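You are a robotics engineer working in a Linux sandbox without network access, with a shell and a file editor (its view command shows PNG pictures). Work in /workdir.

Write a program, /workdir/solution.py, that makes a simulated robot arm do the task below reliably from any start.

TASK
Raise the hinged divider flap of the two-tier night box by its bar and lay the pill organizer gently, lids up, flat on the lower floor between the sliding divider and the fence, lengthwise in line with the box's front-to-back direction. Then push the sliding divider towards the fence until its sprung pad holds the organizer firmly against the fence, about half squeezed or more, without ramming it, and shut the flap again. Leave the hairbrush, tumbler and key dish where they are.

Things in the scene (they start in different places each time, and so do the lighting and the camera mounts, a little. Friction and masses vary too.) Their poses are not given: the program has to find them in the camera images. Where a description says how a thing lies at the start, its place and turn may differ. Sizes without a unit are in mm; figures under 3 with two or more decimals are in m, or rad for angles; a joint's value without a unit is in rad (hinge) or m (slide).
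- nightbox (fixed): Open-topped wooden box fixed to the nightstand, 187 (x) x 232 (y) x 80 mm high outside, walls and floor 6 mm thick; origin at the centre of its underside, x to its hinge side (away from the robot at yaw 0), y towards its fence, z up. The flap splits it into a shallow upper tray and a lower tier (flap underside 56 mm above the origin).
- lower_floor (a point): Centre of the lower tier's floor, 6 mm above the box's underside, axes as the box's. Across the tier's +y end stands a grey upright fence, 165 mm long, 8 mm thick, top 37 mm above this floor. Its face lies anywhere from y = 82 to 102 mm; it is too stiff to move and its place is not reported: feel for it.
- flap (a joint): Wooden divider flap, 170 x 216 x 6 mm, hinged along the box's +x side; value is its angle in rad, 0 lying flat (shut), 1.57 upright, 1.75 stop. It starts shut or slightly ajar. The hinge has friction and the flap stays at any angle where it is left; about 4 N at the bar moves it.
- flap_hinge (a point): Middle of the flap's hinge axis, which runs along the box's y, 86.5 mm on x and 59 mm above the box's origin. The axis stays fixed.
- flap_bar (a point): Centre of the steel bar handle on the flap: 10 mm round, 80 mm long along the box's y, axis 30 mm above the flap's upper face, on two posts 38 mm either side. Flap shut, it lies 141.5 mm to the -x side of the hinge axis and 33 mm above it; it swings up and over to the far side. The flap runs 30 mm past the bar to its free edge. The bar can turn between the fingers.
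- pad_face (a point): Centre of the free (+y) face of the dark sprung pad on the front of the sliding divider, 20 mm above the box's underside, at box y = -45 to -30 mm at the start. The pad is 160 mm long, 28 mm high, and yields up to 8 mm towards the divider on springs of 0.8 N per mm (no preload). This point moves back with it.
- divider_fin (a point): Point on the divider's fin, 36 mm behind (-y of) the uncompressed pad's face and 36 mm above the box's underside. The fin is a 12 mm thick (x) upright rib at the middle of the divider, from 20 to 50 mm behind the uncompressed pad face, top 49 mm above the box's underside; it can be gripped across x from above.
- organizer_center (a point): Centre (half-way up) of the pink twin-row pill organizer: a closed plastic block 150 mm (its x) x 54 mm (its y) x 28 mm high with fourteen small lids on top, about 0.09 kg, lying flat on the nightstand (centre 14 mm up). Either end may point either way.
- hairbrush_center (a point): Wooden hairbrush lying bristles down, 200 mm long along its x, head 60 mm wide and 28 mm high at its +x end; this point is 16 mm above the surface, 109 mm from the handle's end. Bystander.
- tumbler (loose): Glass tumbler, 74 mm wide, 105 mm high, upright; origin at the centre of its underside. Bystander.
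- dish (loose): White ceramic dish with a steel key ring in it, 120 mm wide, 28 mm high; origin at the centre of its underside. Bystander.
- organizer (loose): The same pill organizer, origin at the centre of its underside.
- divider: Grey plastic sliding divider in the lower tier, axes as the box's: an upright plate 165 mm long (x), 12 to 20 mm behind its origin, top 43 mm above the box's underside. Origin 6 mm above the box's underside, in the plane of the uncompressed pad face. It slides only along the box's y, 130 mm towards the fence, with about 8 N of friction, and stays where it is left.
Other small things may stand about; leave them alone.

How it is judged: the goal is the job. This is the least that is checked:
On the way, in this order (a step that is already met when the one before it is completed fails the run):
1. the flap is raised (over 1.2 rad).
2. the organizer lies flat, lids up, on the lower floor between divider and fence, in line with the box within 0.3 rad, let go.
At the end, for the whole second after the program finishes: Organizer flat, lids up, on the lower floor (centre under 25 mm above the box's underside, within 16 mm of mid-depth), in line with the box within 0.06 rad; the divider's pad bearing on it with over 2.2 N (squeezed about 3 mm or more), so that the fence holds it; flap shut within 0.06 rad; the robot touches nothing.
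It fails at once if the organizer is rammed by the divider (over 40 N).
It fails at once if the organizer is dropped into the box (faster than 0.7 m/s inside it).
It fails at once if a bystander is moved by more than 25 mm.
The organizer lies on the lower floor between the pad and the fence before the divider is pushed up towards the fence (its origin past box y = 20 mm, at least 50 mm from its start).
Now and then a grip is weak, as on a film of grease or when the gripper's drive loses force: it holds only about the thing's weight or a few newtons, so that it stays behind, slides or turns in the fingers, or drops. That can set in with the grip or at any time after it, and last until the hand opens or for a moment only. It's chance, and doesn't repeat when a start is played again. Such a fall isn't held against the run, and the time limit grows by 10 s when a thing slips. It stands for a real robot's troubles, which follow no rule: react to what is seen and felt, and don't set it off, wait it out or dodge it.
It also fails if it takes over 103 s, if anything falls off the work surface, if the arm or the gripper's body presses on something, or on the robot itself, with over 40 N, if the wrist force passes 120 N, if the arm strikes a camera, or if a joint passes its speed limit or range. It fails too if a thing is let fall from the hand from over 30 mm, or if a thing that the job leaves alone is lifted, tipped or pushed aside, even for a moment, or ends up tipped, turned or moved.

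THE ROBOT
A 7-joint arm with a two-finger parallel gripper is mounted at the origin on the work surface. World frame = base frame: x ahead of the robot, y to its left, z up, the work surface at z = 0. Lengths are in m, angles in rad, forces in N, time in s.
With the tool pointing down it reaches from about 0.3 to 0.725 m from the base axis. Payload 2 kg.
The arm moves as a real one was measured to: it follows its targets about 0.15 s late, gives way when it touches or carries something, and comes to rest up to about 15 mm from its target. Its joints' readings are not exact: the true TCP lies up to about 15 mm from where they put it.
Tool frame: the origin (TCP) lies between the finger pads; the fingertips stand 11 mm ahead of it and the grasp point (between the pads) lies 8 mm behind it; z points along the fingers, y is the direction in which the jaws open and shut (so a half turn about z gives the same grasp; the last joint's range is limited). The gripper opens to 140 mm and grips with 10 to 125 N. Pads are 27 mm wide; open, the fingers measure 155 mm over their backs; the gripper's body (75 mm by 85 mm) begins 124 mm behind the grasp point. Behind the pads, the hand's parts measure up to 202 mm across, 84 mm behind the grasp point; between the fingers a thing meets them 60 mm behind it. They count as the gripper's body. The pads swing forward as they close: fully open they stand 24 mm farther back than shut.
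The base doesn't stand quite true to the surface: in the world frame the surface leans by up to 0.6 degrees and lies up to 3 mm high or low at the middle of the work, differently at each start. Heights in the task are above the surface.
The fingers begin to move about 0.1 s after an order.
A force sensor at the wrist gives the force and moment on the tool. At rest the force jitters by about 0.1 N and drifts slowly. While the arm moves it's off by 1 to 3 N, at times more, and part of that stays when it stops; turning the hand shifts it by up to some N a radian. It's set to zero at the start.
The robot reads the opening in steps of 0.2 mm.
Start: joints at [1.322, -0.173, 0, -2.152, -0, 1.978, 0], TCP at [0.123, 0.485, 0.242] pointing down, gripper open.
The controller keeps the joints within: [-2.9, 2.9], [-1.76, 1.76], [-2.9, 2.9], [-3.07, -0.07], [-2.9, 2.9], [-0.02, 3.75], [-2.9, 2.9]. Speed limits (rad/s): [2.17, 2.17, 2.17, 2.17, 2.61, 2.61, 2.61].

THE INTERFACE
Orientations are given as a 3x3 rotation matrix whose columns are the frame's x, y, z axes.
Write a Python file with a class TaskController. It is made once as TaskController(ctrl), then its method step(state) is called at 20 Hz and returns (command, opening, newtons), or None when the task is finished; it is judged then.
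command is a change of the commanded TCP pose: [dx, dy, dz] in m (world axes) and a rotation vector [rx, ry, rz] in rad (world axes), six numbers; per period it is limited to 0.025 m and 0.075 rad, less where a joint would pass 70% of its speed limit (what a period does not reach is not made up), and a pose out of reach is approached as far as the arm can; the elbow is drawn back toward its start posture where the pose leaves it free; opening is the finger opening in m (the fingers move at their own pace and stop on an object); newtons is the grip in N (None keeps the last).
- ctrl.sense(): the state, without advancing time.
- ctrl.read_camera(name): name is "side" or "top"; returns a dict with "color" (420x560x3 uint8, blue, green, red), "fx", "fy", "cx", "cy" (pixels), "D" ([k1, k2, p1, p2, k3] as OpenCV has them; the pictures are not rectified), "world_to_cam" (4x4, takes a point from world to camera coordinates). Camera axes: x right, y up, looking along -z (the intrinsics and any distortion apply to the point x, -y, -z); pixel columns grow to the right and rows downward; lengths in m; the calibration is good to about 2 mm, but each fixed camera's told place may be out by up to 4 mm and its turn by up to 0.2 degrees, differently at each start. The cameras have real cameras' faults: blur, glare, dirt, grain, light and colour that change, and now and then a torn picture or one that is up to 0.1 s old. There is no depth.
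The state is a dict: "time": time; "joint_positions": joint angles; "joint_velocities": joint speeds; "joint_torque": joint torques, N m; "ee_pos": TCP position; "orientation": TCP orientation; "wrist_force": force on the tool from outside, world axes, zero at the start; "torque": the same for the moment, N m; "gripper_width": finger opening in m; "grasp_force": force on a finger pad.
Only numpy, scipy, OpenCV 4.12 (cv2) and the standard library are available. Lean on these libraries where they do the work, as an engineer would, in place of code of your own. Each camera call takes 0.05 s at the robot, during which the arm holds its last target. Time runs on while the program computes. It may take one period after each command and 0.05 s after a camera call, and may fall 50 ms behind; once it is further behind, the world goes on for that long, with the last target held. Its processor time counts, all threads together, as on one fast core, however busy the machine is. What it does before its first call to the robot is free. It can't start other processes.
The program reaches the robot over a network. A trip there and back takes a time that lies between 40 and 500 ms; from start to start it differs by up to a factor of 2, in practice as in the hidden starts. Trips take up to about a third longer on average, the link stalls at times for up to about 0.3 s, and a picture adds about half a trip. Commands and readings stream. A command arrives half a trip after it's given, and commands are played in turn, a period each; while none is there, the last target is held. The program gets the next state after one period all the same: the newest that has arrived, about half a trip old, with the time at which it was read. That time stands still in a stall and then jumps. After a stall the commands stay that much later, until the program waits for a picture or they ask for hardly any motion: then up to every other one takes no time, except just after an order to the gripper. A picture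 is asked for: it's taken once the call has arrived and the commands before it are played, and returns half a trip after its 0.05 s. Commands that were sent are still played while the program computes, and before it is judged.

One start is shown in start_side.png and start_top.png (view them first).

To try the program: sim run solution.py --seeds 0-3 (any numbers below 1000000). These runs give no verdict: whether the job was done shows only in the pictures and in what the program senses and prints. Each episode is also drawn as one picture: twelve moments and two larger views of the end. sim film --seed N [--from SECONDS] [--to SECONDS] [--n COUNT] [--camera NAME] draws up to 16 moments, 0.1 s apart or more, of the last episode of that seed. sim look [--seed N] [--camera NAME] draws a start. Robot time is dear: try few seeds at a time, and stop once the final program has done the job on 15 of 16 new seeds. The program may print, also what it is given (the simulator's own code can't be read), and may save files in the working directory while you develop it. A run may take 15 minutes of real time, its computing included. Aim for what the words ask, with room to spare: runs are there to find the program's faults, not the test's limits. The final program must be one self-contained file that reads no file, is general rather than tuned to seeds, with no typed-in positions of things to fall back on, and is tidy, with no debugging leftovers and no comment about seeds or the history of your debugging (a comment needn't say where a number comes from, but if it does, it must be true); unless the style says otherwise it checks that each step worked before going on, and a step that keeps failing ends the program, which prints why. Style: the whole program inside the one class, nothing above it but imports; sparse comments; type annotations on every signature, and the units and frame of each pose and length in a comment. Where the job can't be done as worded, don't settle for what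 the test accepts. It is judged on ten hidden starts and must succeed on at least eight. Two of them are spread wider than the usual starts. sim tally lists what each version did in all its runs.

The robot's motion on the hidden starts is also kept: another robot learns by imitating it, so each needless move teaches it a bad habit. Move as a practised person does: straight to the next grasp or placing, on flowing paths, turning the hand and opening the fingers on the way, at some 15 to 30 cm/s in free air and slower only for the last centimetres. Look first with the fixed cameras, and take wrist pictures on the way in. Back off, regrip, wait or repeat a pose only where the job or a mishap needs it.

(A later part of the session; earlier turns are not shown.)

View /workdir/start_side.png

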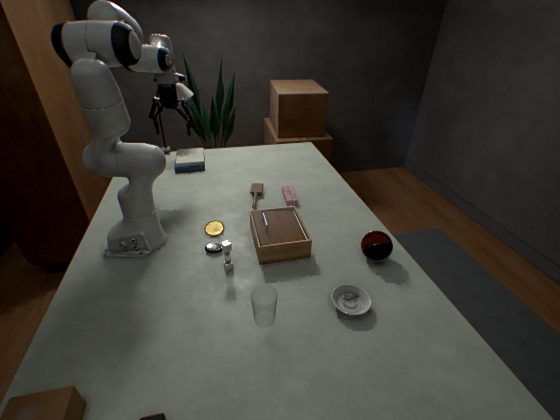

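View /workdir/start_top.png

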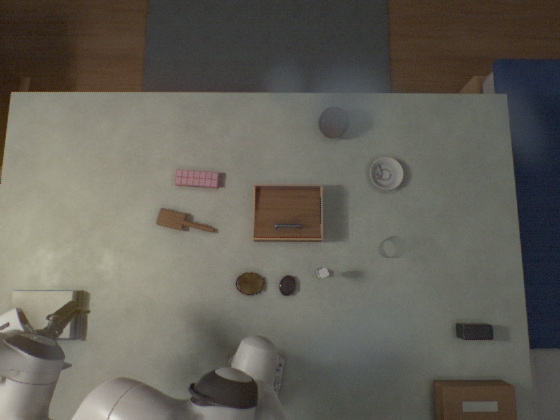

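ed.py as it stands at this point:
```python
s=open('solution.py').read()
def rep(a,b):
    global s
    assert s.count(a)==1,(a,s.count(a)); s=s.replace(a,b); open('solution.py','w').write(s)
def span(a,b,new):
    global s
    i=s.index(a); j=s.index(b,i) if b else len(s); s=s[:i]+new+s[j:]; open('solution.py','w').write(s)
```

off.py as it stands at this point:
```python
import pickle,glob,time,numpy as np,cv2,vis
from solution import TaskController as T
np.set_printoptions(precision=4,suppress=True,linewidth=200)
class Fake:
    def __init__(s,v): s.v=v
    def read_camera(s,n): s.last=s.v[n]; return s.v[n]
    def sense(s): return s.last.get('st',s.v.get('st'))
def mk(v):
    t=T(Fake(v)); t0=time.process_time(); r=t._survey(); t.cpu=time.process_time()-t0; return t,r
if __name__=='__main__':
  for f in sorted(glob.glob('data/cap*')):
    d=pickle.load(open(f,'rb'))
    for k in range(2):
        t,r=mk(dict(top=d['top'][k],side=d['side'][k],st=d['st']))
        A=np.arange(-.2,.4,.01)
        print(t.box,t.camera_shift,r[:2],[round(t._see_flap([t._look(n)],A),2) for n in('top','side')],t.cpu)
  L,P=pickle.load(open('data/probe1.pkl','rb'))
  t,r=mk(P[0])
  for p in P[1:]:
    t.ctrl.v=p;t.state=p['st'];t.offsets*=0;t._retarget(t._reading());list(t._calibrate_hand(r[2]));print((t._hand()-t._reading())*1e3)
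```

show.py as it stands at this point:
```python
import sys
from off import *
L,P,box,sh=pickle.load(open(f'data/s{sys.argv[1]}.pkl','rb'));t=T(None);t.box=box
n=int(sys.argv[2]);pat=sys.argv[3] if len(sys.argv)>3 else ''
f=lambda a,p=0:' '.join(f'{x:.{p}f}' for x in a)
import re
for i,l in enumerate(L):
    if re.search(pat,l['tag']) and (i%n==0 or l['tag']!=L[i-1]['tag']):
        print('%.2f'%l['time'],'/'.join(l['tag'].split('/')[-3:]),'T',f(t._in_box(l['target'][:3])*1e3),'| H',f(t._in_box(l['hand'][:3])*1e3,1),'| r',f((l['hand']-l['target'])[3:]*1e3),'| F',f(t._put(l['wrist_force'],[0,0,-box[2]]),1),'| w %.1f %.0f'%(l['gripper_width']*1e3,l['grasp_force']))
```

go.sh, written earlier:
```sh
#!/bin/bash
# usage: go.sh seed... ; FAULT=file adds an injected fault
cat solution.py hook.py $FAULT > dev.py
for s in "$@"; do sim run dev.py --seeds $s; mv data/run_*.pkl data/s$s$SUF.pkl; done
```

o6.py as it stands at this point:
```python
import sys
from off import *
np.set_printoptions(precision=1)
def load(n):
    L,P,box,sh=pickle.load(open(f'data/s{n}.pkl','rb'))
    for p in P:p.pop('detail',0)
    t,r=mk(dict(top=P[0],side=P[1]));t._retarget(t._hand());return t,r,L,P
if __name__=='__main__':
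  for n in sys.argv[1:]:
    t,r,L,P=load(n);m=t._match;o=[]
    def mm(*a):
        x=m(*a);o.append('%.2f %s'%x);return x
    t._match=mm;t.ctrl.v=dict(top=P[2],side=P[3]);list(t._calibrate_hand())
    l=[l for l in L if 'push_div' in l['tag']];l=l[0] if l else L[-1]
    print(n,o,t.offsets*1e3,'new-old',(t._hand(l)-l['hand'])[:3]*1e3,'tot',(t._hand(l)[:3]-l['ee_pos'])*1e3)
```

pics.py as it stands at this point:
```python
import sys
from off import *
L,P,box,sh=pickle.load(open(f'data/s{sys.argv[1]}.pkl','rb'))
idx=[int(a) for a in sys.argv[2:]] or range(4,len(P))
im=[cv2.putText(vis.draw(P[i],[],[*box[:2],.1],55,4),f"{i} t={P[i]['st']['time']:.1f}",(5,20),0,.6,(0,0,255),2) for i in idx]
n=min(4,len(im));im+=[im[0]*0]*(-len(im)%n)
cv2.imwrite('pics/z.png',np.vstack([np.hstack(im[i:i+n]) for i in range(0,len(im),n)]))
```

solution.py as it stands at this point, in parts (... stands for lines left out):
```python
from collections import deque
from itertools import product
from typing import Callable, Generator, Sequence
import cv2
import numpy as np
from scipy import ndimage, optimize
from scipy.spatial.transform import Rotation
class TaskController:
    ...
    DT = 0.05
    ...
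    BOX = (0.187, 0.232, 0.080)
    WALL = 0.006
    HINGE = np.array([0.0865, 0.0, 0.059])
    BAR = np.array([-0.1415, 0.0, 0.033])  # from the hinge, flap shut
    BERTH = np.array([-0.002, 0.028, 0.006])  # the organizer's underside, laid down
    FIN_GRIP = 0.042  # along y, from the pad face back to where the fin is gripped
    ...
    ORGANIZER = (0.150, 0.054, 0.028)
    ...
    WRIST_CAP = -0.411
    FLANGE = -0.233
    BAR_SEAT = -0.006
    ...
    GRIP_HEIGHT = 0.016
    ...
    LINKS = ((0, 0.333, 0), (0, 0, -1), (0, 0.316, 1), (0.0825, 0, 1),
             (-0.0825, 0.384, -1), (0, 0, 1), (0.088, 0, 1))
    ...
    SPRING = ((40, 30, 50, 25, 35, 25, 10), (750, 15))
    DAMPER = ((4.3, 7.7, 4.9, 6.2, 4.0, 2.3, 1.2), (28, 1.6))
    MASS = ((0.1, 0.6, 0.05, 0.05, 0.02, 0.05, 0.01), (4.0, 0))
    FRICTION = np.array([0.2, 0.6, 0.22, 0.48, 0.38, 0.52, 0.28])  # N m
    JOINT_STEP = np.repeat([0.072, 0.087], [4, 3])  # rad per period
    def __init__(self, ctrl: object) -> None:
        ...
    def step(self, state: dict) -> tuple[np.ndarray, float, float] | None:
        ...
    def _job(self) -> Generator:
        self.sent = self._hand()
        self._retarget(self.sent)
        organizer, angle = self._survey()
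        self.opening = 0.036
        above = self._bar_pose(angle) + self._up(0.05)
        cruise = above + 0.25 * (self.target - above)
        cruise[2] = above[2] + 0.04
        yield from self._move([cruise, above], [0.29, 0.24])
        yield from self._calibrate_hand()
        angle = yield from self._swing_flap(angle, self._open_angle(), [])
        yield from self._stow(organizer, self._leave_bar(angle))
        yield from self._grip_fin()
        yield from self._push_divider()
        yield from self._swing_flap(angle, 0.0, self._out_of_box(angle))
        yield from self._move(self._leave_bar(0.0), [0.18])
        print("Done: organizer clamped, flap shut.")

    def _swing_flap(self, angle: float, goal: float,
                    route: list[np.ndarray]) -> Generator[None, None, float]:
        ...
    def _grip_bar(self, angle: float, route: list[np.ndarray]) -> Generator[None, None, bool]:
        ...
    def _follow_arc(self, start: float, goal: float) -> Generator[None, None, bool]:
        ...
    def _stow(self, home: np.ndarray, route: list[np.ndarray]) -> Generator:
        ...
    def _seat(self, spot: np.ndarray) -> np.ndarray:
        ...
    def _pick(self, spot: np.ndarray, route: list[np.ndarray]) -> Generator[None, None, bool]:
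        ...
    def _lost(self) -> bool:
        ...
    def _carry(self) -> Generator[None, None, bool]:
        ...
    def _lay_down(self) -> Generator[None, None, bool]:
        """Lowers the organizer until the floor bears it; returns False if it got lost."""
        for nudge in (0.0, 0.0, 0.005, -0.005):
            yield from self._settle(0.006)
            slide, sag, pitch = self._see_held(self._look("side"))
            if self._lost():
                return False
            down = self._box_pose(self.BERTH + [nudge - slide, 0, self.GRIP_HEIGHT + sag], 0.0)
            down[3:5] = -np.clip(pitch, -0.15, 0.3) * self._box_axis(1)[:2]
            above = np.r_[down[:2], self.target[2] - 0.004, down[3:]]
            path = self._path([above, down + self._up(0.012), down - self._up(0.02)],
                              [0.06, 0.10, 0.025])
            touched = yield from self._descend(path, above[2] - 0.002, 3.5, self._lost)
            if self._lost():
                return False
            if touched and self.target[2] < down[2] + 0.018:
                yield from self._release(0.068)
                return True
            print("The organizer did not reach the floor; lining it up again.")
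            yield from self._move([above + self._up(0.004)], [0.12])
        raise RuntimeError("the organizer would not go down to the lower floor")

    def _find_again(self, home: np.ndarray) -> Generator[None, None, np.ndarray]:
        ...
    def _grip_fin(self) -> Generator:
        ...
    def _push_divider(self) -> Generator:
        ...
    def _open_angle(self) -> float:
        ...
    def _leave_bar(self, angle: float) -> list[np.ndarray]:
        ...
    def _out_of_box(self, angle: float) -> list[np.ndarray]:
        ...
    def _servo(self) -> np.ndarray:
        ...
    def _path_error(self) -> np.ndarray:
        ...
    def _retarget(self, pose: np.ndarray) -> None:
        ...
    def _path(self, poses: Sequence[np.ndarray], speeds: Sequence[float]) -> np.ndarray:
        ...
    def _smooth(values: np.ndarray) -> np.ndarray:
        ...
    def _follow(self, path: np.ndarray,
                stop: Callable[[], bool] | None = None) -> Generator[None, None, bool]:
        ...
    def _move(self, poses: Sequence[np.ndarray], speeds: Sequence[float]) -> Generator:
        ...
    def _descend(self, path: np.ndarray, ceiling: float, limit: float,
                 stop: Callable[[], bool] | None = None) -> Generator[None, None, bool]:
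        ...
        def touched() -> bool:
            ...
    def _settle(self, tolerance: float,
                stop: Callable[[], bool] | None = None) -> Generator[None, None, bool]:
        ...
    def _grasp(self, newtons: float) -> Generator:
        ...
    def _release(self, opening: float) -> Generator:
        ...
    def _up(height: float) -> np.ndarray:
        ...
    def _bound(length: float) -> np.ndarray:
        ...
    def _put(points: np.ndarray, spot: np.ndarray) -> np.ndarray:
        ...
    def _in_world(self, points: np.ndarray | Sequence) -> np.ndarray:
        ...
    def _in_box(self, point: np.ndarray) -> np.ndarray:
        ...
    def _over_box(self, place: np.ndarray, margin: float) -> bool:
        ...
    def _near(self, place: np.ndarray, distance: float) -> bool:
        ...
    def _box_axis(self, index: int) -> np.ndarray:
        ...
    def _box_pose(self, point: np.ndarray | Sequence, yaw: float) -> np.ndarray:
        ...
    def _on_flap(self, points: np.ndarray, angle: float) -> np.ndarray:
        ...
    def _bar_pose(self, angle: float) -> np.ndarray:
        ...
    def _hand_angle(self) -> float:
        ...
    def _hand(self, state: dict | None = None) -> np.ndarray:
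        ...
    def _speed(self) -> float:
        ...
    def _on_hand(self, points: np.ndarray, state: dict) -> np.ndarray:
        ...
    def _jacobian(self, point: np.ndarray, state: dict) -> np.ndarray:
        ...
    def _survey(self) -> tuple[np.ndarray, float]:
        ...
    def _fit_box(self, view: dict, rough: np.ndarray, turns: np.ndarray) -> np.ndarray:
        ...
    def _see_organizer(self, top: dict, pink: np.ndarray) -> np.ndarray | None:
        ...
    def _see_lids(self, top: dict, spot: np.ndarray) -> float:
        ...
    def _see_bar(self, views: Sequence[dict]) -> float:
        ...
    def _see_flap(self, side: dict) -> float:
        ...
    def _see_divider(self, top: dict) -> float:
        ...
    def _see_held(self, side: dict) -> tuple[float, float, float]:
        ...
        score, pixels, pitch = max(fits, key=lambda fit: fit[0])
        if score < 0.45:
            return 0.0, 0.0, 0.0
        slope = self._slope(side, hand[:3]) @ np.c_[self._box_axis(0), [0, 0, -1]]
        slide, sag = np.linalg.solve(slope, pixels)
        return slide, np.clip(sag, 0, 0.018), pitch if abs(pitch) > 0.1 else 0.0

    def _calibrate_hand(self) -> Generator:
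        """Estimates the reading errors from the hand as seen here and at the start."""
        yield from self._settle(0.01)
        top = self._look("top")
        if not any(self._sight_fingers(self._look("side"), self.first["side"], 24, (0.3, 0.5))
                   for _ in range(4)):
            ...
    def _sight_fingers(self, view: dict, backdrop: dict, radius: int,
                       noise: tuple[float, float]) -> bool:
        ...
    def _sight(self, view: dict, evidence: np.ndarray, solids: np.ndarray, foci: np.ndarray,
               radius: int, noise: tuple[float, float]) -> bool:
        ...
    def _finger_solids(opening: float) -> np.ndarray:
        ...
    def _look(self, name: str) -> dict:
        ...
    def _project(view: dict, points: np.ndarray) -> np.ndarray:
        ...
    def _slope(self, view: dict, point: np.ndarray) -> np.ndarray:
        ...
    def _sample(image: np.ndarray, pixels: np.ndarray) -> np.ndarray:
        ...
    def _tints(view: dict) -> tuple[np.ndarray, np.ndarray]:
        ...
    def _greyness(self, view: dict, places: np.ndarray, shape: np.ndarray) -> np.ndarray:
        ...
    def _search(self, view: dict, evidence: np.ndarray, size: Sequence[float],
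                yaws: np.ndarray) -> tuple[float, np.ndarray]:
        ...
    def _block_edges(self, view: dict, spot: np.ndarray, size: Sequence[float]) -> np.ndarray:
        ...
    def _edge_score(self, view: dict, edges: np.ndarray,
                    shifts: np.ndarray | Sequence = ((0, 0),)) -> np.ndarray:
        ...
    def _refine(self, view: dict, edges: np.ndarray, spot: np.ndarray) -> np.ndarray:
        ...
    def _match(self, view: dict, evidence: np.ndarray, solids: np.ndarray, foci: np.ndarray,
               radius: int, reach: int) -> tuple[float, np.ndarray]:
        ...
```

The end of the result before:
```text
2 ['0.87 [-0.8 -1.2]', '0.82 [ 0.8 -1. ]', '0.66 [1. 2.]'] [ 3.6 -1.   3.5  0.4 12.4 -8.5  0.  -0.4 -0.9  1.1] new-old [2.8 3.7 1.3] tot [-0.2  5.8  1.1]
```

```bash
cd /workdir; python3 - <<'E'
from ed import *
rep("""                yield from self._release(0.068)
""","""                self.target[2] += 0.002
                self.opening = 0.068
                yield
                self._look("side")
                yield from self._release(0.068)
""")
E
sed -i 's/s._up(.007)/s._up(.005)/' touch.py; FAULT=touch.py ./go.sh 0 1 3 4 | grep -v fit_box; python3 o6.py 0 1 3 4
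```

```text
seed 0: ran (40.44 s, 0.47 s of it while the program computed)
  peaks (forces smoothed over 0.04 s; joint_speed as a share of its limit): {'wrist_N': 21.01, 'joint_speed': 0.54}
  printed:
    0.4 _see_organizer [0.6442 0.3127 1.0686]
    0.4 _see_bar 0.01
    match r24 0.85 [-1.    0.25]
    match r19 0.78 [0.25 0.75]
    match r10 0.57 [0.   4.75]
    12.6 _see_divider -0.03799999999999999
    16.1 _see_held [0.0001 0.     0.    ]
    Done: organizer clamped, flap shut.
    Z ERR (est-true) 1.8
    Y ERR -5.2
seed 0 drawn, picture: /workdir/pics/film_7_0.png
1 run
seed 1: ran (38.28 s, 0.34 s of it while the program computed)
  peaks (forces smoothed over 0.04 s; joint_speed as a share of its limit): {'wrist_N': 19.31, 'joint_speed': 0.56}
  printed:
    0.5 _see_organizer [0.5295 0.316  1.8181]
    0.5 _see_bar 0.04
    match r24 0.90 [-2.5  -0.75]
    match r19 0.68 [1.5 1. ]
    match r10 0.61 [2.25 1.25]
    12.2 _see_divider -0.039999999999999994
    15.2 _see_held [-0.0093  0.      0.    ]
    Done: organizer clamped, flap shut.
    Z ERR (est-true) 2.9
    Y ERR -5.5
seed 1 drawn, picture: /workdir/pics/film_8_1.png
1 run
seed 3: ran (39.54 s, 0.61 s of it while the program computed)
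  peaks (forces smoothed over 0.04 s; joint_speed as a share of its limit): {'wrist_N': 18.46, 'joint_speed': 0.58}
  printed:
    0.4 _see_organizer [0.5011 0.2553 0.6921]
    0.4 _see_bar 0.11
    match r24 0.89 [-2.   -0.75]
    match r19 0.77 [ 3.25 -1.  ]
    match r10 0.48 [2.75 2.25]
    12.9 _see_divider -0.043
    16.2 _see_held [-0.0006  0.      0.    ]
    Done: organizer clamped, flap shut.
    Z ERR (est-true) 1.7
    Y ERR -3.3
seed 3 drawn, picture: /workdir/pics/film_9_3.png
1 run
seed 4: ran (38.38 s, 0.39 s of it while the program computed)
  peaks (forces smoothed over 0.04 s; joint_speed as a share of its limit): {'wrist_N': 17.32, 'joint_speed': 0.65}
  printed:
    0.4 _see_organizer [0.5808 0.1713 1.3957]
    0.4 _see_bar 0.11
    match r24 0.82 [-2.5  -0.25]
    match r19 0.78 [2.25 0.5 ]
    match r10 0.41 [3.5 0.5]
    12.8 _see_divider -0.040999999999999995
    15.7 _see_held [0. 0. 0.]
    Done: organizer clamped, flap shut.
    Z ERR (est-true) 6.0
    Y ERR -8.9
seed 4 drawn, picture: /workdir/pics/film_10_4.png
1 run
0 ['0.85 [-1.   0.2]', '0.78 [0.2 0.8]', '0.57 [0.  4.8]'] [ 4.5  2.   4.  -0.9 16.3 -1.7  0.1 -3.  -2.4 -1.6] new-old [0. 0. 0.] tot [-1.8  4.5 -3.2]
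1 ['0.90 [-2.5 -0.8]', '0.68 [1.5 1. ]', '0.61 [2.2 1.2]'] [  3.9  -3.    3.9  -2.7  13.2 -13.7  -0.5  -2.8  -1.3   1.3] new-old [0. 0. 0.] tot [-7.7  5.7  0.7]
3 ['0.89 [-2.  -0.8]', '0.77 [ 3.2 -1. ]', '0.48 [2.8 2.2]'] [  2.1  -2.    2.   -1.5  18.7 -18.3  -0.   -0.7  -3.1   1.4] new-old [0. 0. 0.] tot [-5.4  3.8  0.3]
4 ['0.82 [-2.5 -0.2]', '0.78 [2.2 0.5]', '0.41 [3.5 0.5]'] [ -0.4  -2.   -0.3  -2.4   9.2 -15.8  -0.   -2.4   0.2   1.3] new-old [0. 0. 0.] tot [-7.9  3.1  0.1]
```

```bash
cd /workdir; cat > multi.py <<'E'
import sys
from off import *
rows=[]
for n in sys.argv[2:]:
    L,P,box,sh=pickle.load(open(f'data/s{n}.pkl','rb'))
    rows.append(np.hstack([cv2.putText(vis.draw(P[i],[],[*box[:2],.08],45,4),f"s{n} {i} t={P[i]['st']['time']:.1f}",(5,20),0,.6,(0,0,255),2) for i in eval(sys.argv[1])]))
cv2.imwrite('pics/z.png',np.vstack(rows))
E
python3 multi.py [1,3,4,5,6] 0 1 3 4
cat > summ.py <<'E'
import sys,itertools
from off import *
for n in sys.argv[1:]:
    L,P,box,sh=pickle.load(open(f'data/s{n}.pkl','rb'));t=T(None);t.box=box;print('---',n,box,'cpu/step %.3f'%np.median([l['cpu'] for l in L]))
    key=lambda l:'/'.join([x for x in l['tag'].split('/') if x not in('job','follow','settle','swing_flap','stow')])
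    for k,g in itertools.groupby(L,key):
        g=list(g);F=np.array([t._put(l['wrist_force'],[0,0,-box[2]]) for l in g])
        if k in('','move','descend','calibrate_hand'):continue
        print('%-22s %4.1f %.1fs'%(k,g[0]['time'],len(g)*.05),'end',np.round(t._in_box(g[-1]['hand'][:3])*1e3).astype(int),'Fmax',np.round(F[np.linalg.norm(F,axis=1).argmax()]).astype(int),'w %.1f'%(g[-1]['gripper_width']*1e3))
E
python3 summ.py 0 1 3 4
```

View /workdir/pics/z.png

```text
--- 0 [ 0.4942 -0.1281 -0.2439] cpu/step 0.001
grip_bar/descend        3.8 1.2s end [-54   0  91] Fmax [ 0 -1  0] w 36.0
grip_bar/grasp          5.5 0.5s end [-53  -1  87] Fmax [ 12   0 -12] w 8.2
follow_arc              6.0 2.2s end [129  -2 197] Fmax [-6  0  8] w 8.2
release                 8.2 0.3s end [130  -2 197] Fmax [-2 -1  7] w 10.6
pick                    8.5 0.6s end [135   1 216] Fmax [ 0 -1 -1] w 24.0
pick/descend            9.1 3.2s end [ 38 465  19] Fmax [ 2 -1  2] w 78.0
pick                   12.3 0.1s end [ 38 465  17] Fmax [ 0  0 -1] w 78.0
pick/grasp             12.3 0.2s end [ 39 465  16] Fmax [-3 -1 16] w 52.3
carry                  12.8 2.9s end [-12  67 121] Fmax [ 2 -3 -1] w 52.3
lay_down               15.6 0.2s end [ -7  32 115] Fmax [ 3 -3 -1] w 52.3
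lay_down/descend       15.9 2.1s end [-1 28 20] Fmax [ 0 -2  4] w 52.3
lay_down               18.3 0.1s end [-1 28 19] Fmax [ 1 -2  6] w 52.4
lay_down/release       18.3 0.1s end [ 0 28 21] Fmax [ 0 -2  7] w 52.4
grip_fin               18.7 0.5s end [ 0 29 24] Fmax [ 2 -2 -1] w 68.0
grip_fin/descend       19.1 2.6s end [ -1 -80  35] Fmax [ 2 -2 -1] w 34.0
grip_fin/grasp         21.7 0.4s end [  2 -80  33] Fmax [-5 -2 14] w 10.4
push_divider           22.1 2.8s end [ 2  0 34] Fmax [ -3 -16   5] w 10.4
push_divider/release   24.9 0.5s end [ 2  0 34] Fmax [ -4 -20   5] w 16.3
grip_bar/descend       25.4 3.3s end [130  -1 196] Fmax [  0 -13   2] w 27.9
grip_bar/grasp         28.7 0.7s end [131  -1 192] Fmax [-6 -1 -2] w 8.2
follow_arc             29.3 2.8s end [-53   1  83] Fmax [-2  3 11] w 8.2
release                32.1 0.5s end [-53   1  84] Fmax [-1  3 12] w 8.2
--- 1 [0.5569 0.0462 0.2219] cpu/step 0.001
grip_bar/descend        3.7 1.2s end [-53   0  96] Fmax [1 1 0] w 36.0
grip_bar/grasp          5.5 0.5s end [-54   0  92] Fmax [-5  1  1] w 8.2
follow_arc              5.9 2.3s end [130  -1 199] Fmax [-6 -1  9] w 8.1
release                 8.2 0.4s end [131  -1 199] Fmax [-2  0  7] w 12.2
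pick                    8.6 0.6s end [134   2 207] Fmax [ 0  0 -2] w 24.0
pick/descend            9.2 2.7s end [ 32 271  18] Fmax [-1  3  1] w 78.0
pick                   11.8 0.1s end [ 31 271  16] Fmax [0 0 0] w 78.0
pick/grasp             11.9 0.1s end [ 32 271  15] Fmax [-2 -1  6] w 53.0
carry                  12.3 2.3s end [-15  69 120] Fmax [-2  2 -2] w 52.4
lay_down               14.6 0.3s end [ -6  31 115] Fmax [-2  1 -2] w 52.4
lay_down/descend       14.9 2.2s end [ 9 28 21] Fmax [-3  0  3] w 52.4
lay_down               17.5 0.1s end [ 9 28 21] Fmax [-3  0  5] w 52.4
lay_down/release       17.5 0.1s end [10 28 23] Fmax [-3  0  6] w 52.4
grip_fin               17.9 0.5s end [10 29 26] Fmax [-1  0  0] w 68.0
grip_fin/descend       18.4 2.7s end [ -1 -81  36] Fmax [-1  2  2] w 34.0
grip_fin/grasp         21.0 0.5s end [  0 -82  34] Fmax [0 1 9] w 10.6
push_divider           21.4 2.5s end [ 0 -7 34] Fmax [  1 -16   1] w 10.6
push_divider/release   23.9 0.4s end [ 0 -7 34] Fmax [  0 -19   1] w 14.5
grip_bar/descend       24.3 3.0s end [131   0 196] Fmax [  3 -12   0] w 27.9
grip_bar/grasp         27.3 0.5s end [131   1 191] Fmax [ 1  0 -1] w 8.2
follow_arc             27.8 2.6s end [-55   2  83] Fmax [-8  2 22] w 8.2
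release                30.3 0.4s end [-55   2  83] Fmax [-1  1 11] w 8.2
--- 3 [ 0.5618 -0.0774  0.0414] cpu/step 0.002
grip_bar/descend        4.1 1.2s end [-50   0 105] Fmax [-1  1 -1] w 36.0
grip_bar/grasp          6.0 0.5s end [-50   1 102] Fmax [1 0 2] w 8.2
follow_arc              6.4 2.2s end [131  -1 199] Fmax [-8  0  7] w 8.2
release                 8.7 0.4s end [132  -1 199] Fmax [-2 -1  6] w 8.2
pick                    9.0 0.6s end [135   3 207] Fmax [ 0 -1 -1] w 24.0
pick/descend            9.6 2.9s end [-47 337  19] Fmax [-2 -1 -1] w 78.0
pick                   12.5 0.1s end [-47 337  17] Fmax [ 0  0 -1] w 78.0
pick/grasp             12.6 0.1s end [-47 336  16] Fmax [2 1 0] w 52.8
carry                  13.0 2.3s end [-15  75 119] Fmax [-1 -1 -5] w 53.5
lay_down               15.3 0.5s end [ -5  28 115] Fmax [ 2 -3 -2] w 53.5
lay_down/descend       15.8 2.3s end [-1 28 17] Fmax [-3  0 12] w 53.7
lay_down               18.6 0.1s end [ 0 28 17] Fmax [-1  0  8] w 53.7
lay_down/release       18.6 0.1s end [ 2 28 17] Fmax [0 0 5] w 53.7
grip_fin               19.0 0.5s end [ 2 28 21] Fmax [ 0 -1 -1] w 68.0
grip_fin/descend       19.5 2.6s end [ -1 -84  37] Fmax [ 1 -2  2] w 34.0
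grip_fin/grasp         22.1 0.5s end [  0 -85  34] Fmax [-3  1  5] w 10.4
push_divider           22.5 2.9s end [ 1  6 34] Fmax [ -1 -16   1] w 10.4
push_divider/release   25.4 0.4s end [ 1  6 34] Fmax [ -1 -18   0] w 16.3
grip_bar/descend       25.8 3.0s end [133  -1 193] Fmax [ 0 -6  0] w 27.9
grip_bar/grasp         28.7 0.4s end [133   0 190] Fmax [0 0 5] w 8.2
follow_arc             29.1 2.6s end [-55   1  79] Fmax [-4  0  8] w 8.4
release                31.7 0.4s end [-55   1  79] Fmax [-2  0  8] w 12.4
--- 4 [ 0.5967 -0.1047 -0.2115] cpu/step 0.002
grip_bar/descend        4.2 1.2s end [-51  -1 106] Fmax [ 1  1 -1] w 36.0
grip_bar/grasp          6.1 0.5s end [-49   1 102] Fmax [ 10  -1 -13] w 8.4
follow_arc              6.5 2.1s end [123  -2 201] Fmax [-4  0  9] w 8.2
release                 8.7 0.3s end [124  -2 201] Fmax [-2 -1  7] w 9.1
pick                    9.0 0.6s end [127   1 216] Fmax [ 1  0 -2] w 24.0
pick/descend            9.6 2.8s end [-75 268  18] Fmax [ 0 -1  3] w 78.0
pick                   12.4 0.1s end [-75 268  16] Fmax [0 0 0] w 78.0
pick/grasp             12.4 0.1s end [-75 268  15] Fmax [-2 -1  7] w 52.8
carry                  12.8 2.3s end [-16  56 117] Fmax [ 1  3 -1] w 53.0
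lay_down               15.2 0.2s end [ -7  30 115] Fmax [ 0  1 -3] w 53.0
lay_down/descend       15.4 2.0s end [-2 28 22] Fmax [0 1 3] w 53.0
lay_down               17.7 0.1s end [-1 28 22] Fmax [0 1 3] w 53.0
lay_down/release       17.7 0.1s end [ 0 29 22] Fmax [0 1 3] w 53.0
grip_fin               18.1 0.5s end [ 1 30 26] Fmax [1 2 0] w 68.0
grip_fin/descend       18.5 2.6s end [ -1 -83  37] Fmax [-2  1  0] w 34.0
grip_fin/grasp         21.1 0.5s end [  1 -83  34] Fmax [11  1 -6] w 10.6
push_divider           21.5 2.8s end [ 2  7 34] Fmax [  4 -15  -1] w 10.6
push_divider/release   24.3 0.4s end [ 1  6 34] Fmax [  3 -17   0] w 16.5
grip_bar/descend       24.6 3.0s end [122   0 196] Fmax [  2 -10  -1] w 27.9
grip_bar/grasp         27.6 0.5s end [123   0 193] Fmax [0 0 4] w 8.4
follow_arc             28.1 2.4s end [-53   2  85] Fmax [-6  4 29] w 8.4
release                30.4 0.4s end [-53   2  85] Fmax [-1  3 13] w 12.5
```

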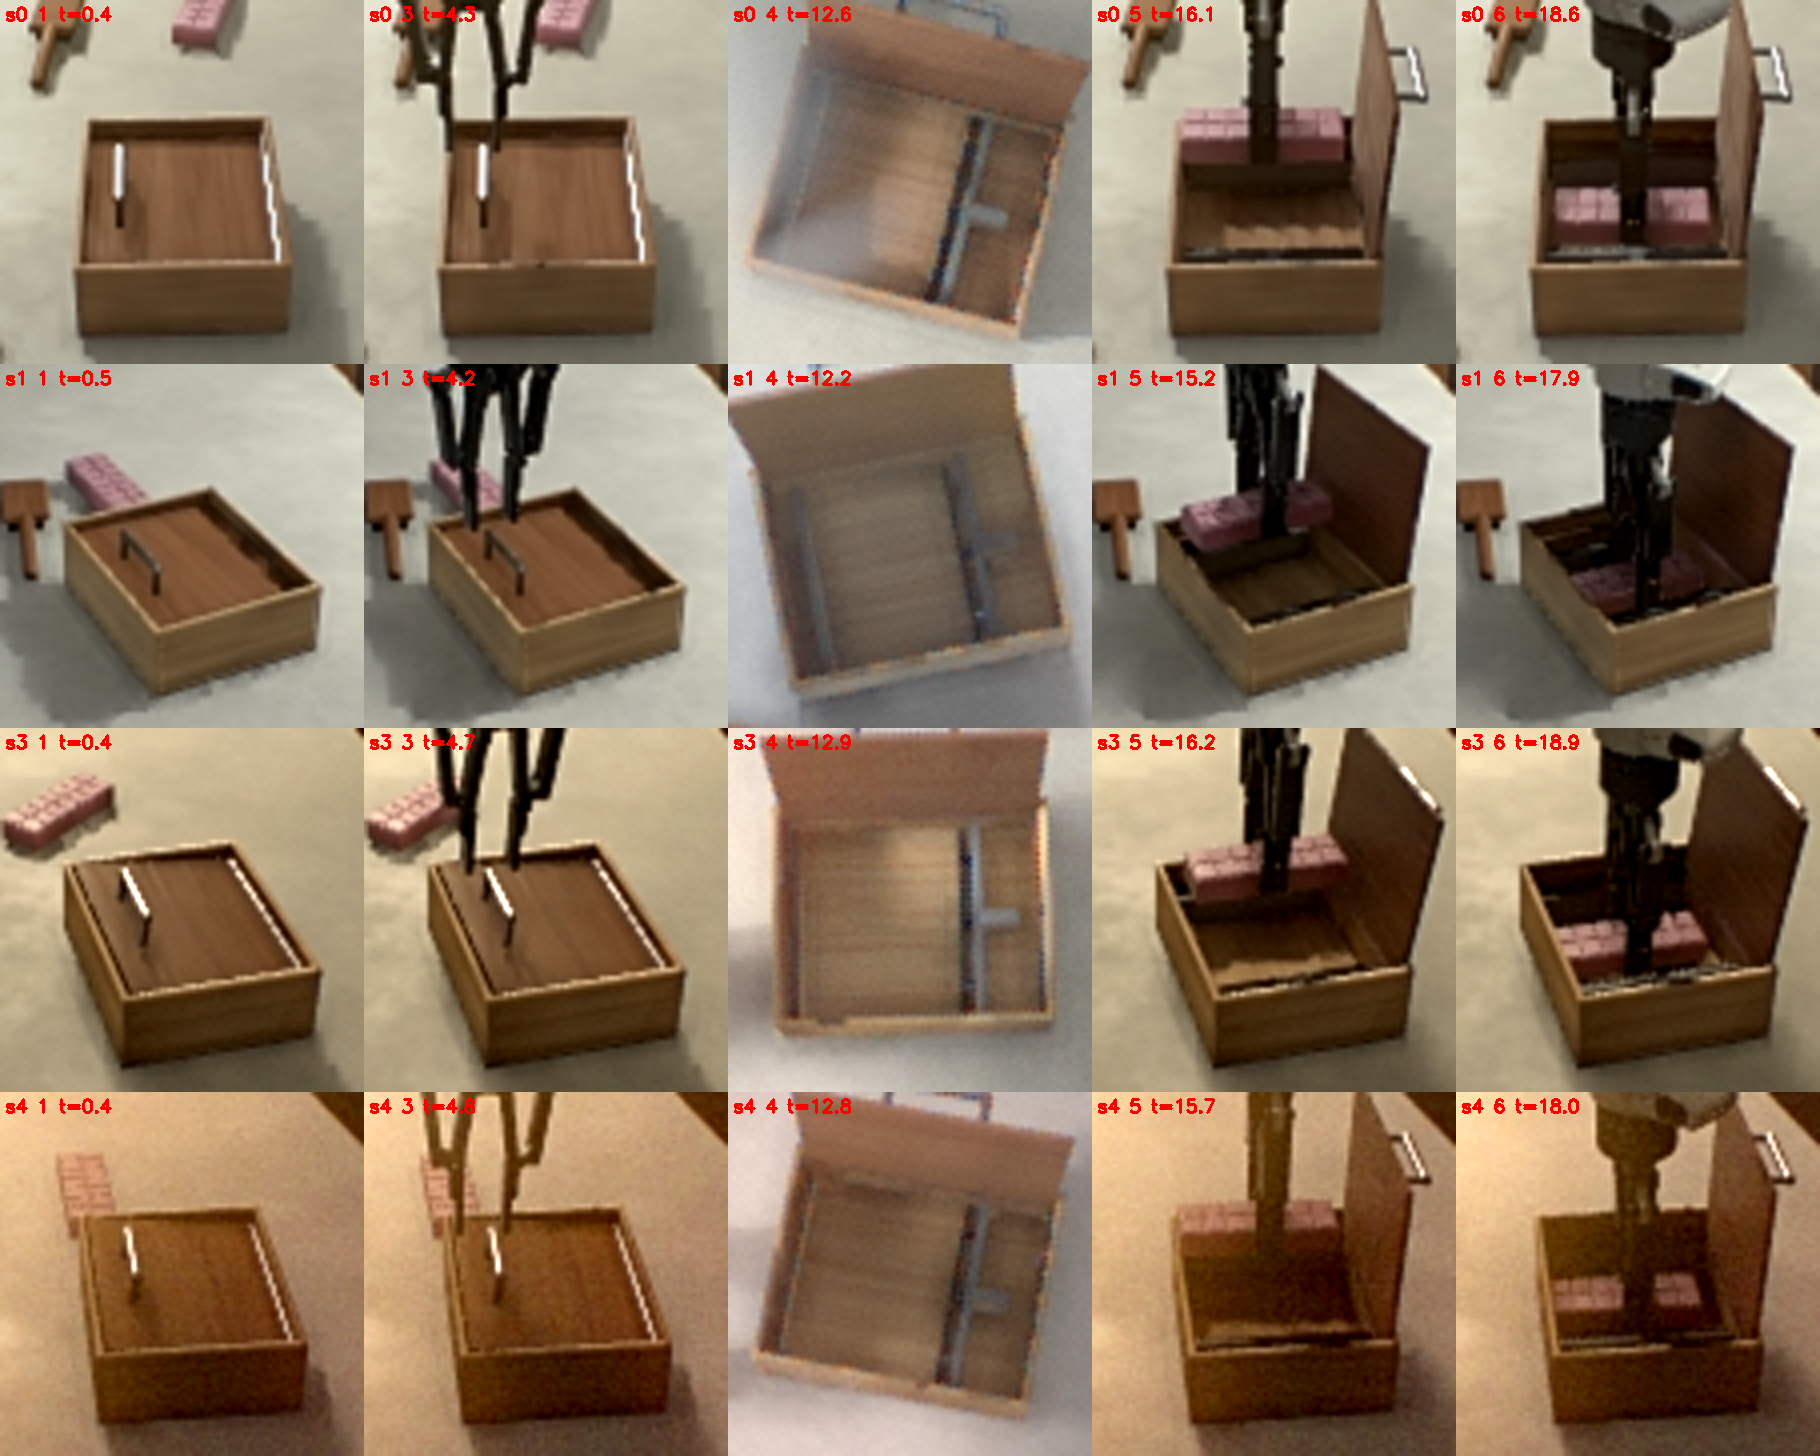

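```bash
cd /workdir; python3 show.py 3 4 'carry|lay_down' | cut -d' ' -f1,3-; echo; python3 show.py 4 3 'follow_arc' | cut -d' ' -f1,3-; echo;  python3 show.py 0 1 | awk '$1>24.6 && $1<26' | cut -d' ' -f1,3-
cat > o7.py <<'E'
from o6 import *
import itertools
from scipy.spatial.transform import Rotation
for n in '0134':
    L,P,box,sh=pickle.load(open(f'data/s{n}.pkl','rb'));t=T(None);t.box=box;v=P[6];t.offsets=v['offsets'];h=t._hand(v['state']);sp=h[[0,1,5]]
    E=t._block_edges(v,sp,t.ORGANIZER)+[0,0,.006]
    r=max((t._refine(v,E,sp+[0,d,0]) for d in(-.006,0,.006,.012)),key=lambda r:t._edge_score(v,t._put(E,r)))
    print(n,t._in_box(np.r_[r[:2],0])*1e3,round(r[2]-box[2],3))
E
python3 o7.py
```

```text
12.99 T -47 335 16 | H -47.1 336.5 16.1 | r 4 4 6 | F 0.8 -0.0 -1.4 | w 52.8 31
13.19 T -47 335 29 | H -47.3 336.5 15.8 | r 4 4 6 | F 0.1 -0.1 1.1 | w 52.4 41
13.39 T -47 335 65 | H -47.3 336.5 15.9 | r 3 4 6 | F -0.1 -0.3 -1.9 | w 53.5 13
13.62 T -47 334 104 | H -44.4 336.7 31.8 | r 5 -6 7 | F -0.2 -1.3 -4.3 | w 53.5 13
13.81 T -45 317 129 | H -44.6 335.1 70.9 | r -0 -9 43 | F -0.9 -1.6 -0.9 | w 53.5 13
14.01 T -40 273 130 | H -45.9 332.0 109.5 | r -2 -10 127 | F -1.1 1.0 0.2 | w 53.5 13
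14.22 T -36 226 129 | H -41.3 305.7 126.6 | r -4 -10 175 | F 0.2 0.8 -0.8 | w 53.5 13
14.42 T -31 179 128 | H -37.6 259.6 126.4 | r -5 -2 185 | F 0.2 0.4 -1.2 | w 53.5 13
14.62 T -25 132 126 | H -33.8 213.1 126.5 | r -4 1 187 | F 0.3 -1.4 -1.3 | w 53.5 13
14.80 T -16 86 122 | H -29.3 170.5 125.4 | r -4 2 195 | F -0.1 -1.1 -1.3 | w 53.5 13
14.93 T -7 43 118 | H -25.9 139.4 124.9 | r -3 1 220 | F -1.2 -0.9 -1.1 | w 53.5 13
15.20 T -4 28 117 | H -17.6 81.5 120.8 | r -1 -2 127 | F 0.1 -3.4 -0.6 | w 53.5 13
15.31 T -4 28 117 | H -14.4 74.6 118.4 | r -0 -0 108 | F -0.2 -2.0 -1.8 | w 53.5 13
15.41 T -4 28 117 | H -12.1 72.9 117.3 | r -0 0 90 | F 0.4 3.1 -1.9 | w 53.5 13
15.58 T -4 28 117 | H -7.8 44.6 116.7 | r -2 -3 32 | F -0.6 -0.7 -2.2 | w 53.5 13
15.82 T -4 28 117 | H -4.5 27.2 115.2 | r -3 -3 2 | F 0.1 -0.8 -1.7 | w 53.5 13
16.47 T -3 28 112 | H -4.5 27.4 115.2 | r -3 -3 2 | F -0.1 -0.6 -1.2 | w 53.5 13
16.70 T -1 28 96 | H -4.4 27.7 115.1 | r -2 -3 3 | F -0.3 -0.8 -1.0 | w 53.5 13
16.90 T -1 28 76 | H -4.5 28.0 110.1 | r -2 1 3 | F -0.5 0.3 -1.0 | w 53.5 13
17.10 T -1 28 56 | H -1.9 26.8 93.1 | r -5 4 3 | F 0.5 0.2 -0.8 | w 53.5 13
17.30 T -1 28 38 | H -0.7 26.2 72.2 | r -7 5 2 | F 0.4 -1.0 -2.3 | w 53.5 13
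17.50 T -1 28 30 | H -0.4 26.4 52.6 | r -6 4 -1 | F -0.0 -0.9 -2.2 | w 53.5 13
17.69 T -1 28 24 | H -0.6 26.7 36.8 | r -5 4 -3 | F 0.6 -0.8 -1.2 | w 53.5 13
17.90 T -1 28 19 | H -0.9 27.1 28.9 | r -4 4 -3 | F -0.4 -0.6 -1.7 | w 53.5 13
18.10 T -1 28 14 | H -1.6 27.6 24.2 | r -2 4 -3 | F -0.7 -0.5 -1.3 | w 53.5 13
18.28 T -1 28 9 | H -1.4 27.8 20.2 | r -2 2 -4 | F 0.1 -0.7 1.3 | w 53.5 13
18.50 T -1 28 5 | H -0.7 27.8 17.4 | r -1 -1 -4 | F 0.6 -0.9 1.5 | w 53.5 13
18.59 T -1 28 19 | H 0.3 27.7 16.6 | r -0 -4 -4 | F -1.1 -0.5 7.7 | w 53.7 12
18.64 T -1 28 19 | H 1.9 27.8 16.9 | r 1 -10 -5 | F -0.3 -0.5 5.5 | w 53.7 10

6.55 T -50 0 101 | H -49.1 0.6 101.8 | r 2 -5 -1 | F 1.8 -0.4 -0.5 | w 8.4 32
6.60 T -50 -0 102 | H -49.2 0.6 101.7 | r 3 -5 -1 | F 1.9 -0.7 -0.2 | w 8.4 32
6.76 T -47 0 111 | H -49.3 0.6 101.3 | r 5 -4 -1 | F 2.4 -0.8 -0.3 | w 8.4 32
6.89 T -38 0 129 | H -49.2 0.6 101.2 | r 5 -4 1 | F 0.9 -0.7 -0.1 | w 8.4 32
7.05 T -24 0 147 | H -48.7 0.5 102.2 | r 3 -3 6 | F -1.0 -0.3 -5.3 | w 8.4 31
7.21 T -8 0 163 | H -44.0 0.3 114.2 | r 4 4 8 | F -1.2 -1.1 -6.9 | w 8.4 31
7.36 T 10 0 176 | H -33.5 0.1 134.3 | r 6 5 7 | F -0.7 -0.9 -5.9 | w 8.4 31
7.49 T 30 -0 187 | H -22.3 -0.2 149.8 | r 7 10 7 | F -4.2 -0.9 -4.4 | w 8.4 30
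7.65 T 52 0 194 | H -7.8 -0.6 165.2 | r 6 21 7 | F -6.2 1.0 -3.0 | w 8.4 30
7.80 T 74 0 197 | H 9.6 -1.0 179.1 | r 3 27 7 | F -4.9 -0.1 -1.1 | w 8.4 30
7.95 T 96 -0 198 | H 29.9 -1.3 190.7 | r 1 29 5 | F -7.4 1.6 1.9 | w 8.4 30
8.11 T 116 -0 195 | H 53.7 -1.6 199.6 | r -0 27 3 | F -6.7 -0.7 3.8 | w 8.4 29
8.25 T 126 -0 193 | H 76.9 -1.7 204.0 | r -2 23 2 | F -4.9 -0.0 7.2 | w 8.4 29
8.40 T 127 -0 193 | H 101.4 -1.8 204.6 | r -4 16 3 | F -4.5 -0.4 7.6 | w 8.2 29
8.55 T 127 -0 194 | H 118.6 -1.8 202.2 | r -5 6 4 | F -2.3 -0.7 6.7 | w 8.2 30
28.05 T 123 -0 194 | H 122.9 -0.1 192.8 | r -2 -0 -3 | F -0.1 -0.2 1.7 | w 8.4 33
28.20 T 118 -0 195 | H 122.9 -0.1 192.8 | r -2 -0 -3 | F -0.1 -0.4 1.3 | w 8.4 33
28.32 T 101 0 198 | H 122.9 -0.1 192.8 | r -2 -0 -3 | F 0.0 -0.4 0.8 | w 8.4 33
28.49 T 79 -0 198 | H 122.8 -0.0 192.8 | r -3 -4 -3 | F 2.9 -0.5 -0.3 | w 8.4 32
28.65 T 56 0 195 | H 117.2 -0.0 194.1 | r -5 -14 -3 | F 4.4 0.1 -0.1 | w 8.4 32
28.80 T 34 0 189 | H 100.4 0.1 196.8 | r -6 -23 -2 | F 5.4 0.9 -2.0 | w 8.4 32
28.93 T 14 -0 179 | H 78.9 0.2 197.6 | r -4 -24 -3 | F 4.1 2.4 0.6 | w 8.4 32
29.09 T -5 -0 166 | H 53.9 0.4 194.6 | r -3 -26 -3 | F 3.7 1.9 2.1 | w 8.4 31
29.26 T -21 -0 151 | H 30.1 0.7 187.3 | r -3 -27 -1 | F 2.3 0.7 2.8 | w 8.4 31
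29.39 T -35 -0 133 | H 11.7 0.9 178.2 | r -3 -26 -0 | F 2.4 2.6 4.6 | w 8.4 30
29.55 T -46 0 114 | H -8.3 1.2 163.7 | r -3 -23 1 | F 2.0 2.0 3.2 | w 8.4 30
29.69 T -51 -0 98 | H -23.8 1.4 146.8 | r -2 -20 3 | F 2.7 3.4 3.8 | w 8.4 31
29.85 T -54 -0 89 | H -37.3 1.7 126.5 | r -2 -18 4 | F 1.8 2.9 3.7 | w 8.4 31
30.00 T -56 -0 80 | H -45.5 2.0 109.6 | r -2 -21 5 | F 2.4 3.2 2.9 | w 8.4 31
30.16 T -57 0 75 | H -49.4 2.2 98.8 | r -3 -24 6 | F 1.4 3.7 2.9 | w 8.4 32
30.31 T -57 0 73 | H -52.2 2.3 89.5 | r -2 -20 6 | F 1.3 3.9 2.4 | w 8.4 32

24.62 T 0 31 34 | H 1.7 -0.7 34.0 | r -18 4 15 | F -2.8 -13.6 4.9 | w 10.4 40
24.66 T 0 33 34 | H 1.7 -0.5 34.0 | r -18 4 15 | F -3.0 -13.7 5.0 | w 10.4 40
24.73 T 0 33 34 | H 1.7 -0.4 34.0 | r -18 4 15 | F -3.4 -14.1 5.0 | w 10.4 40
24.77 T 0 33 34 | H 1.7 -0.3 34.0 | r -18 4 15 | F -3.3 -14.4 5.1 | w 10.4 40
24.82 T 0 33 34 | H 1.7 -0.3 34.1 | r -19 5 15 | F -3.2 -15.5 5.0 | w 10.4 40
24.88 T 1 8 34 | H 1.7 -0.2 34.1 | r -20 5 15 | F -3.2 -16.1 5.3 | w 10.4 40
24.93 T 1 8 34 | H 1.7 -0.2 34.1 | r -21 5 15 | F -3.3 -16.6 4.8 | w 10.4 40
24.98 T 1 8 34 | H 1.7 -0.1 34.1 | r -22 5 15 | F -3.2 -17.5 5.3 | w 10.4 40
25.02 T 1 8 34 | H 1.8 -0.1 34.1 | r -24 5 15 | F -3.3 -18.0 5.0 | w 10.4 40
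25.08 T 1 8 34 | H 1.8 -0.0 34.1 | r -26 6 16 | F -3.5 -18.8 5.0 | w 10.4 40
25.12 T 1 8 34 | H 1.8 0.0 34.1 | r -27 6 16 | F -3.4 -19.6 5.0 | w 10.4 40
25.18 T 1 8 34 | H 1.8 0.0 34.1 | r -29 6 16 | F -3.6 -19.8 5.3 | w 10.4 40
25.23 T 1 8 34 | H 1.8 0.0 34.1 | r -29 7 16 | F -3.6 -19.8 5.2 | w 10.4 40
25.28 T 1 8 34 | H 1.8 -0.0 34.1 | r -30 7 16 | F -3.7 -19.4 5.4 | w 10.4 40
25.33 T 1 8 34 | H 1.5 -0.2 33.8 | r -27 7 12 | F -1.8 -1.3 -0.4 | w 16.3 0
25.38 T 1 8 34 | H 1.2 2.6 33.3 | r -20 6 7 | F -0.5 -2.6 0.3 | w 26.5 0
25.43 T 1 8 35 | H 0.9 7.1 32.9 | r -13 5 8 | F 0.0 -13.4 1.8 | w 29.0 9
25.48 T 1 8 38 | H 1.0 6.6 32.9 | r -13 5 9 | F 0.7 -2.7 0.4 | w 29.0 2
25.52 T 1 8 43 | H 1.0 6.6 32.9 | r -12 5 8 | F 0.8 -2.1 -0.3 | w 29.0 1
25.57 T 1 8 50 | H 0.9 6.5 32.9 | r -10 5 6 | F 0.6 -1.6 -0.4 | w 29.0 1
25.62 T 1 8 59 | H 0.9 6.4 32.9 | r -10 5 5 | F 0.5 -1.2 -0.6 | w 29.0 1
25.68 T 1 8 70 | H 0.9 6.4 32.9 | r -9 5 4 | F 0.2 -0.8 -0.5 | w 29.0 0
25.73 T 1 8 82 | H 0.9 6.4 32.9 | r -9 5 4 | F 0.1 -0.7 -0.2 | w 29.0 0
25.77 T 2 8 94 | H 0.9 6.4 32.9 | r -9 5 4 | F 0.2 -0.5 -0.3 | w 29.0 0
25.78 T 2 8 106 | H 0.9 6.4 32.9 | r -9 5 4 | F 0.2 -0.4 -0.3 | w 29.0 0
25.78 T 3 7 118 | H 0.9 6.4 32.9 | r -9 5 4 | F 0.2 -0.4 -0.3 | w 29.0 0
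25.78 T 4 7 129 | H 0.9 6.4 32.9 | r -9 5 4 | F 0.2 -0.4 -0.3 | w 29.0 0
25.97 T 5 6 141 | H 1.4 6.4 33.7 | r -8 3 2 | F -1.0 -1.3 -1.3 | w 27.9 1
0 [-2.8 30.7  0. ] -0.034
1 [19.9 19.1  0. ] -0.18
3 [-0.7 31.   0. ] -0.019
4 [-7.  37.2  0. ] 0.028
```

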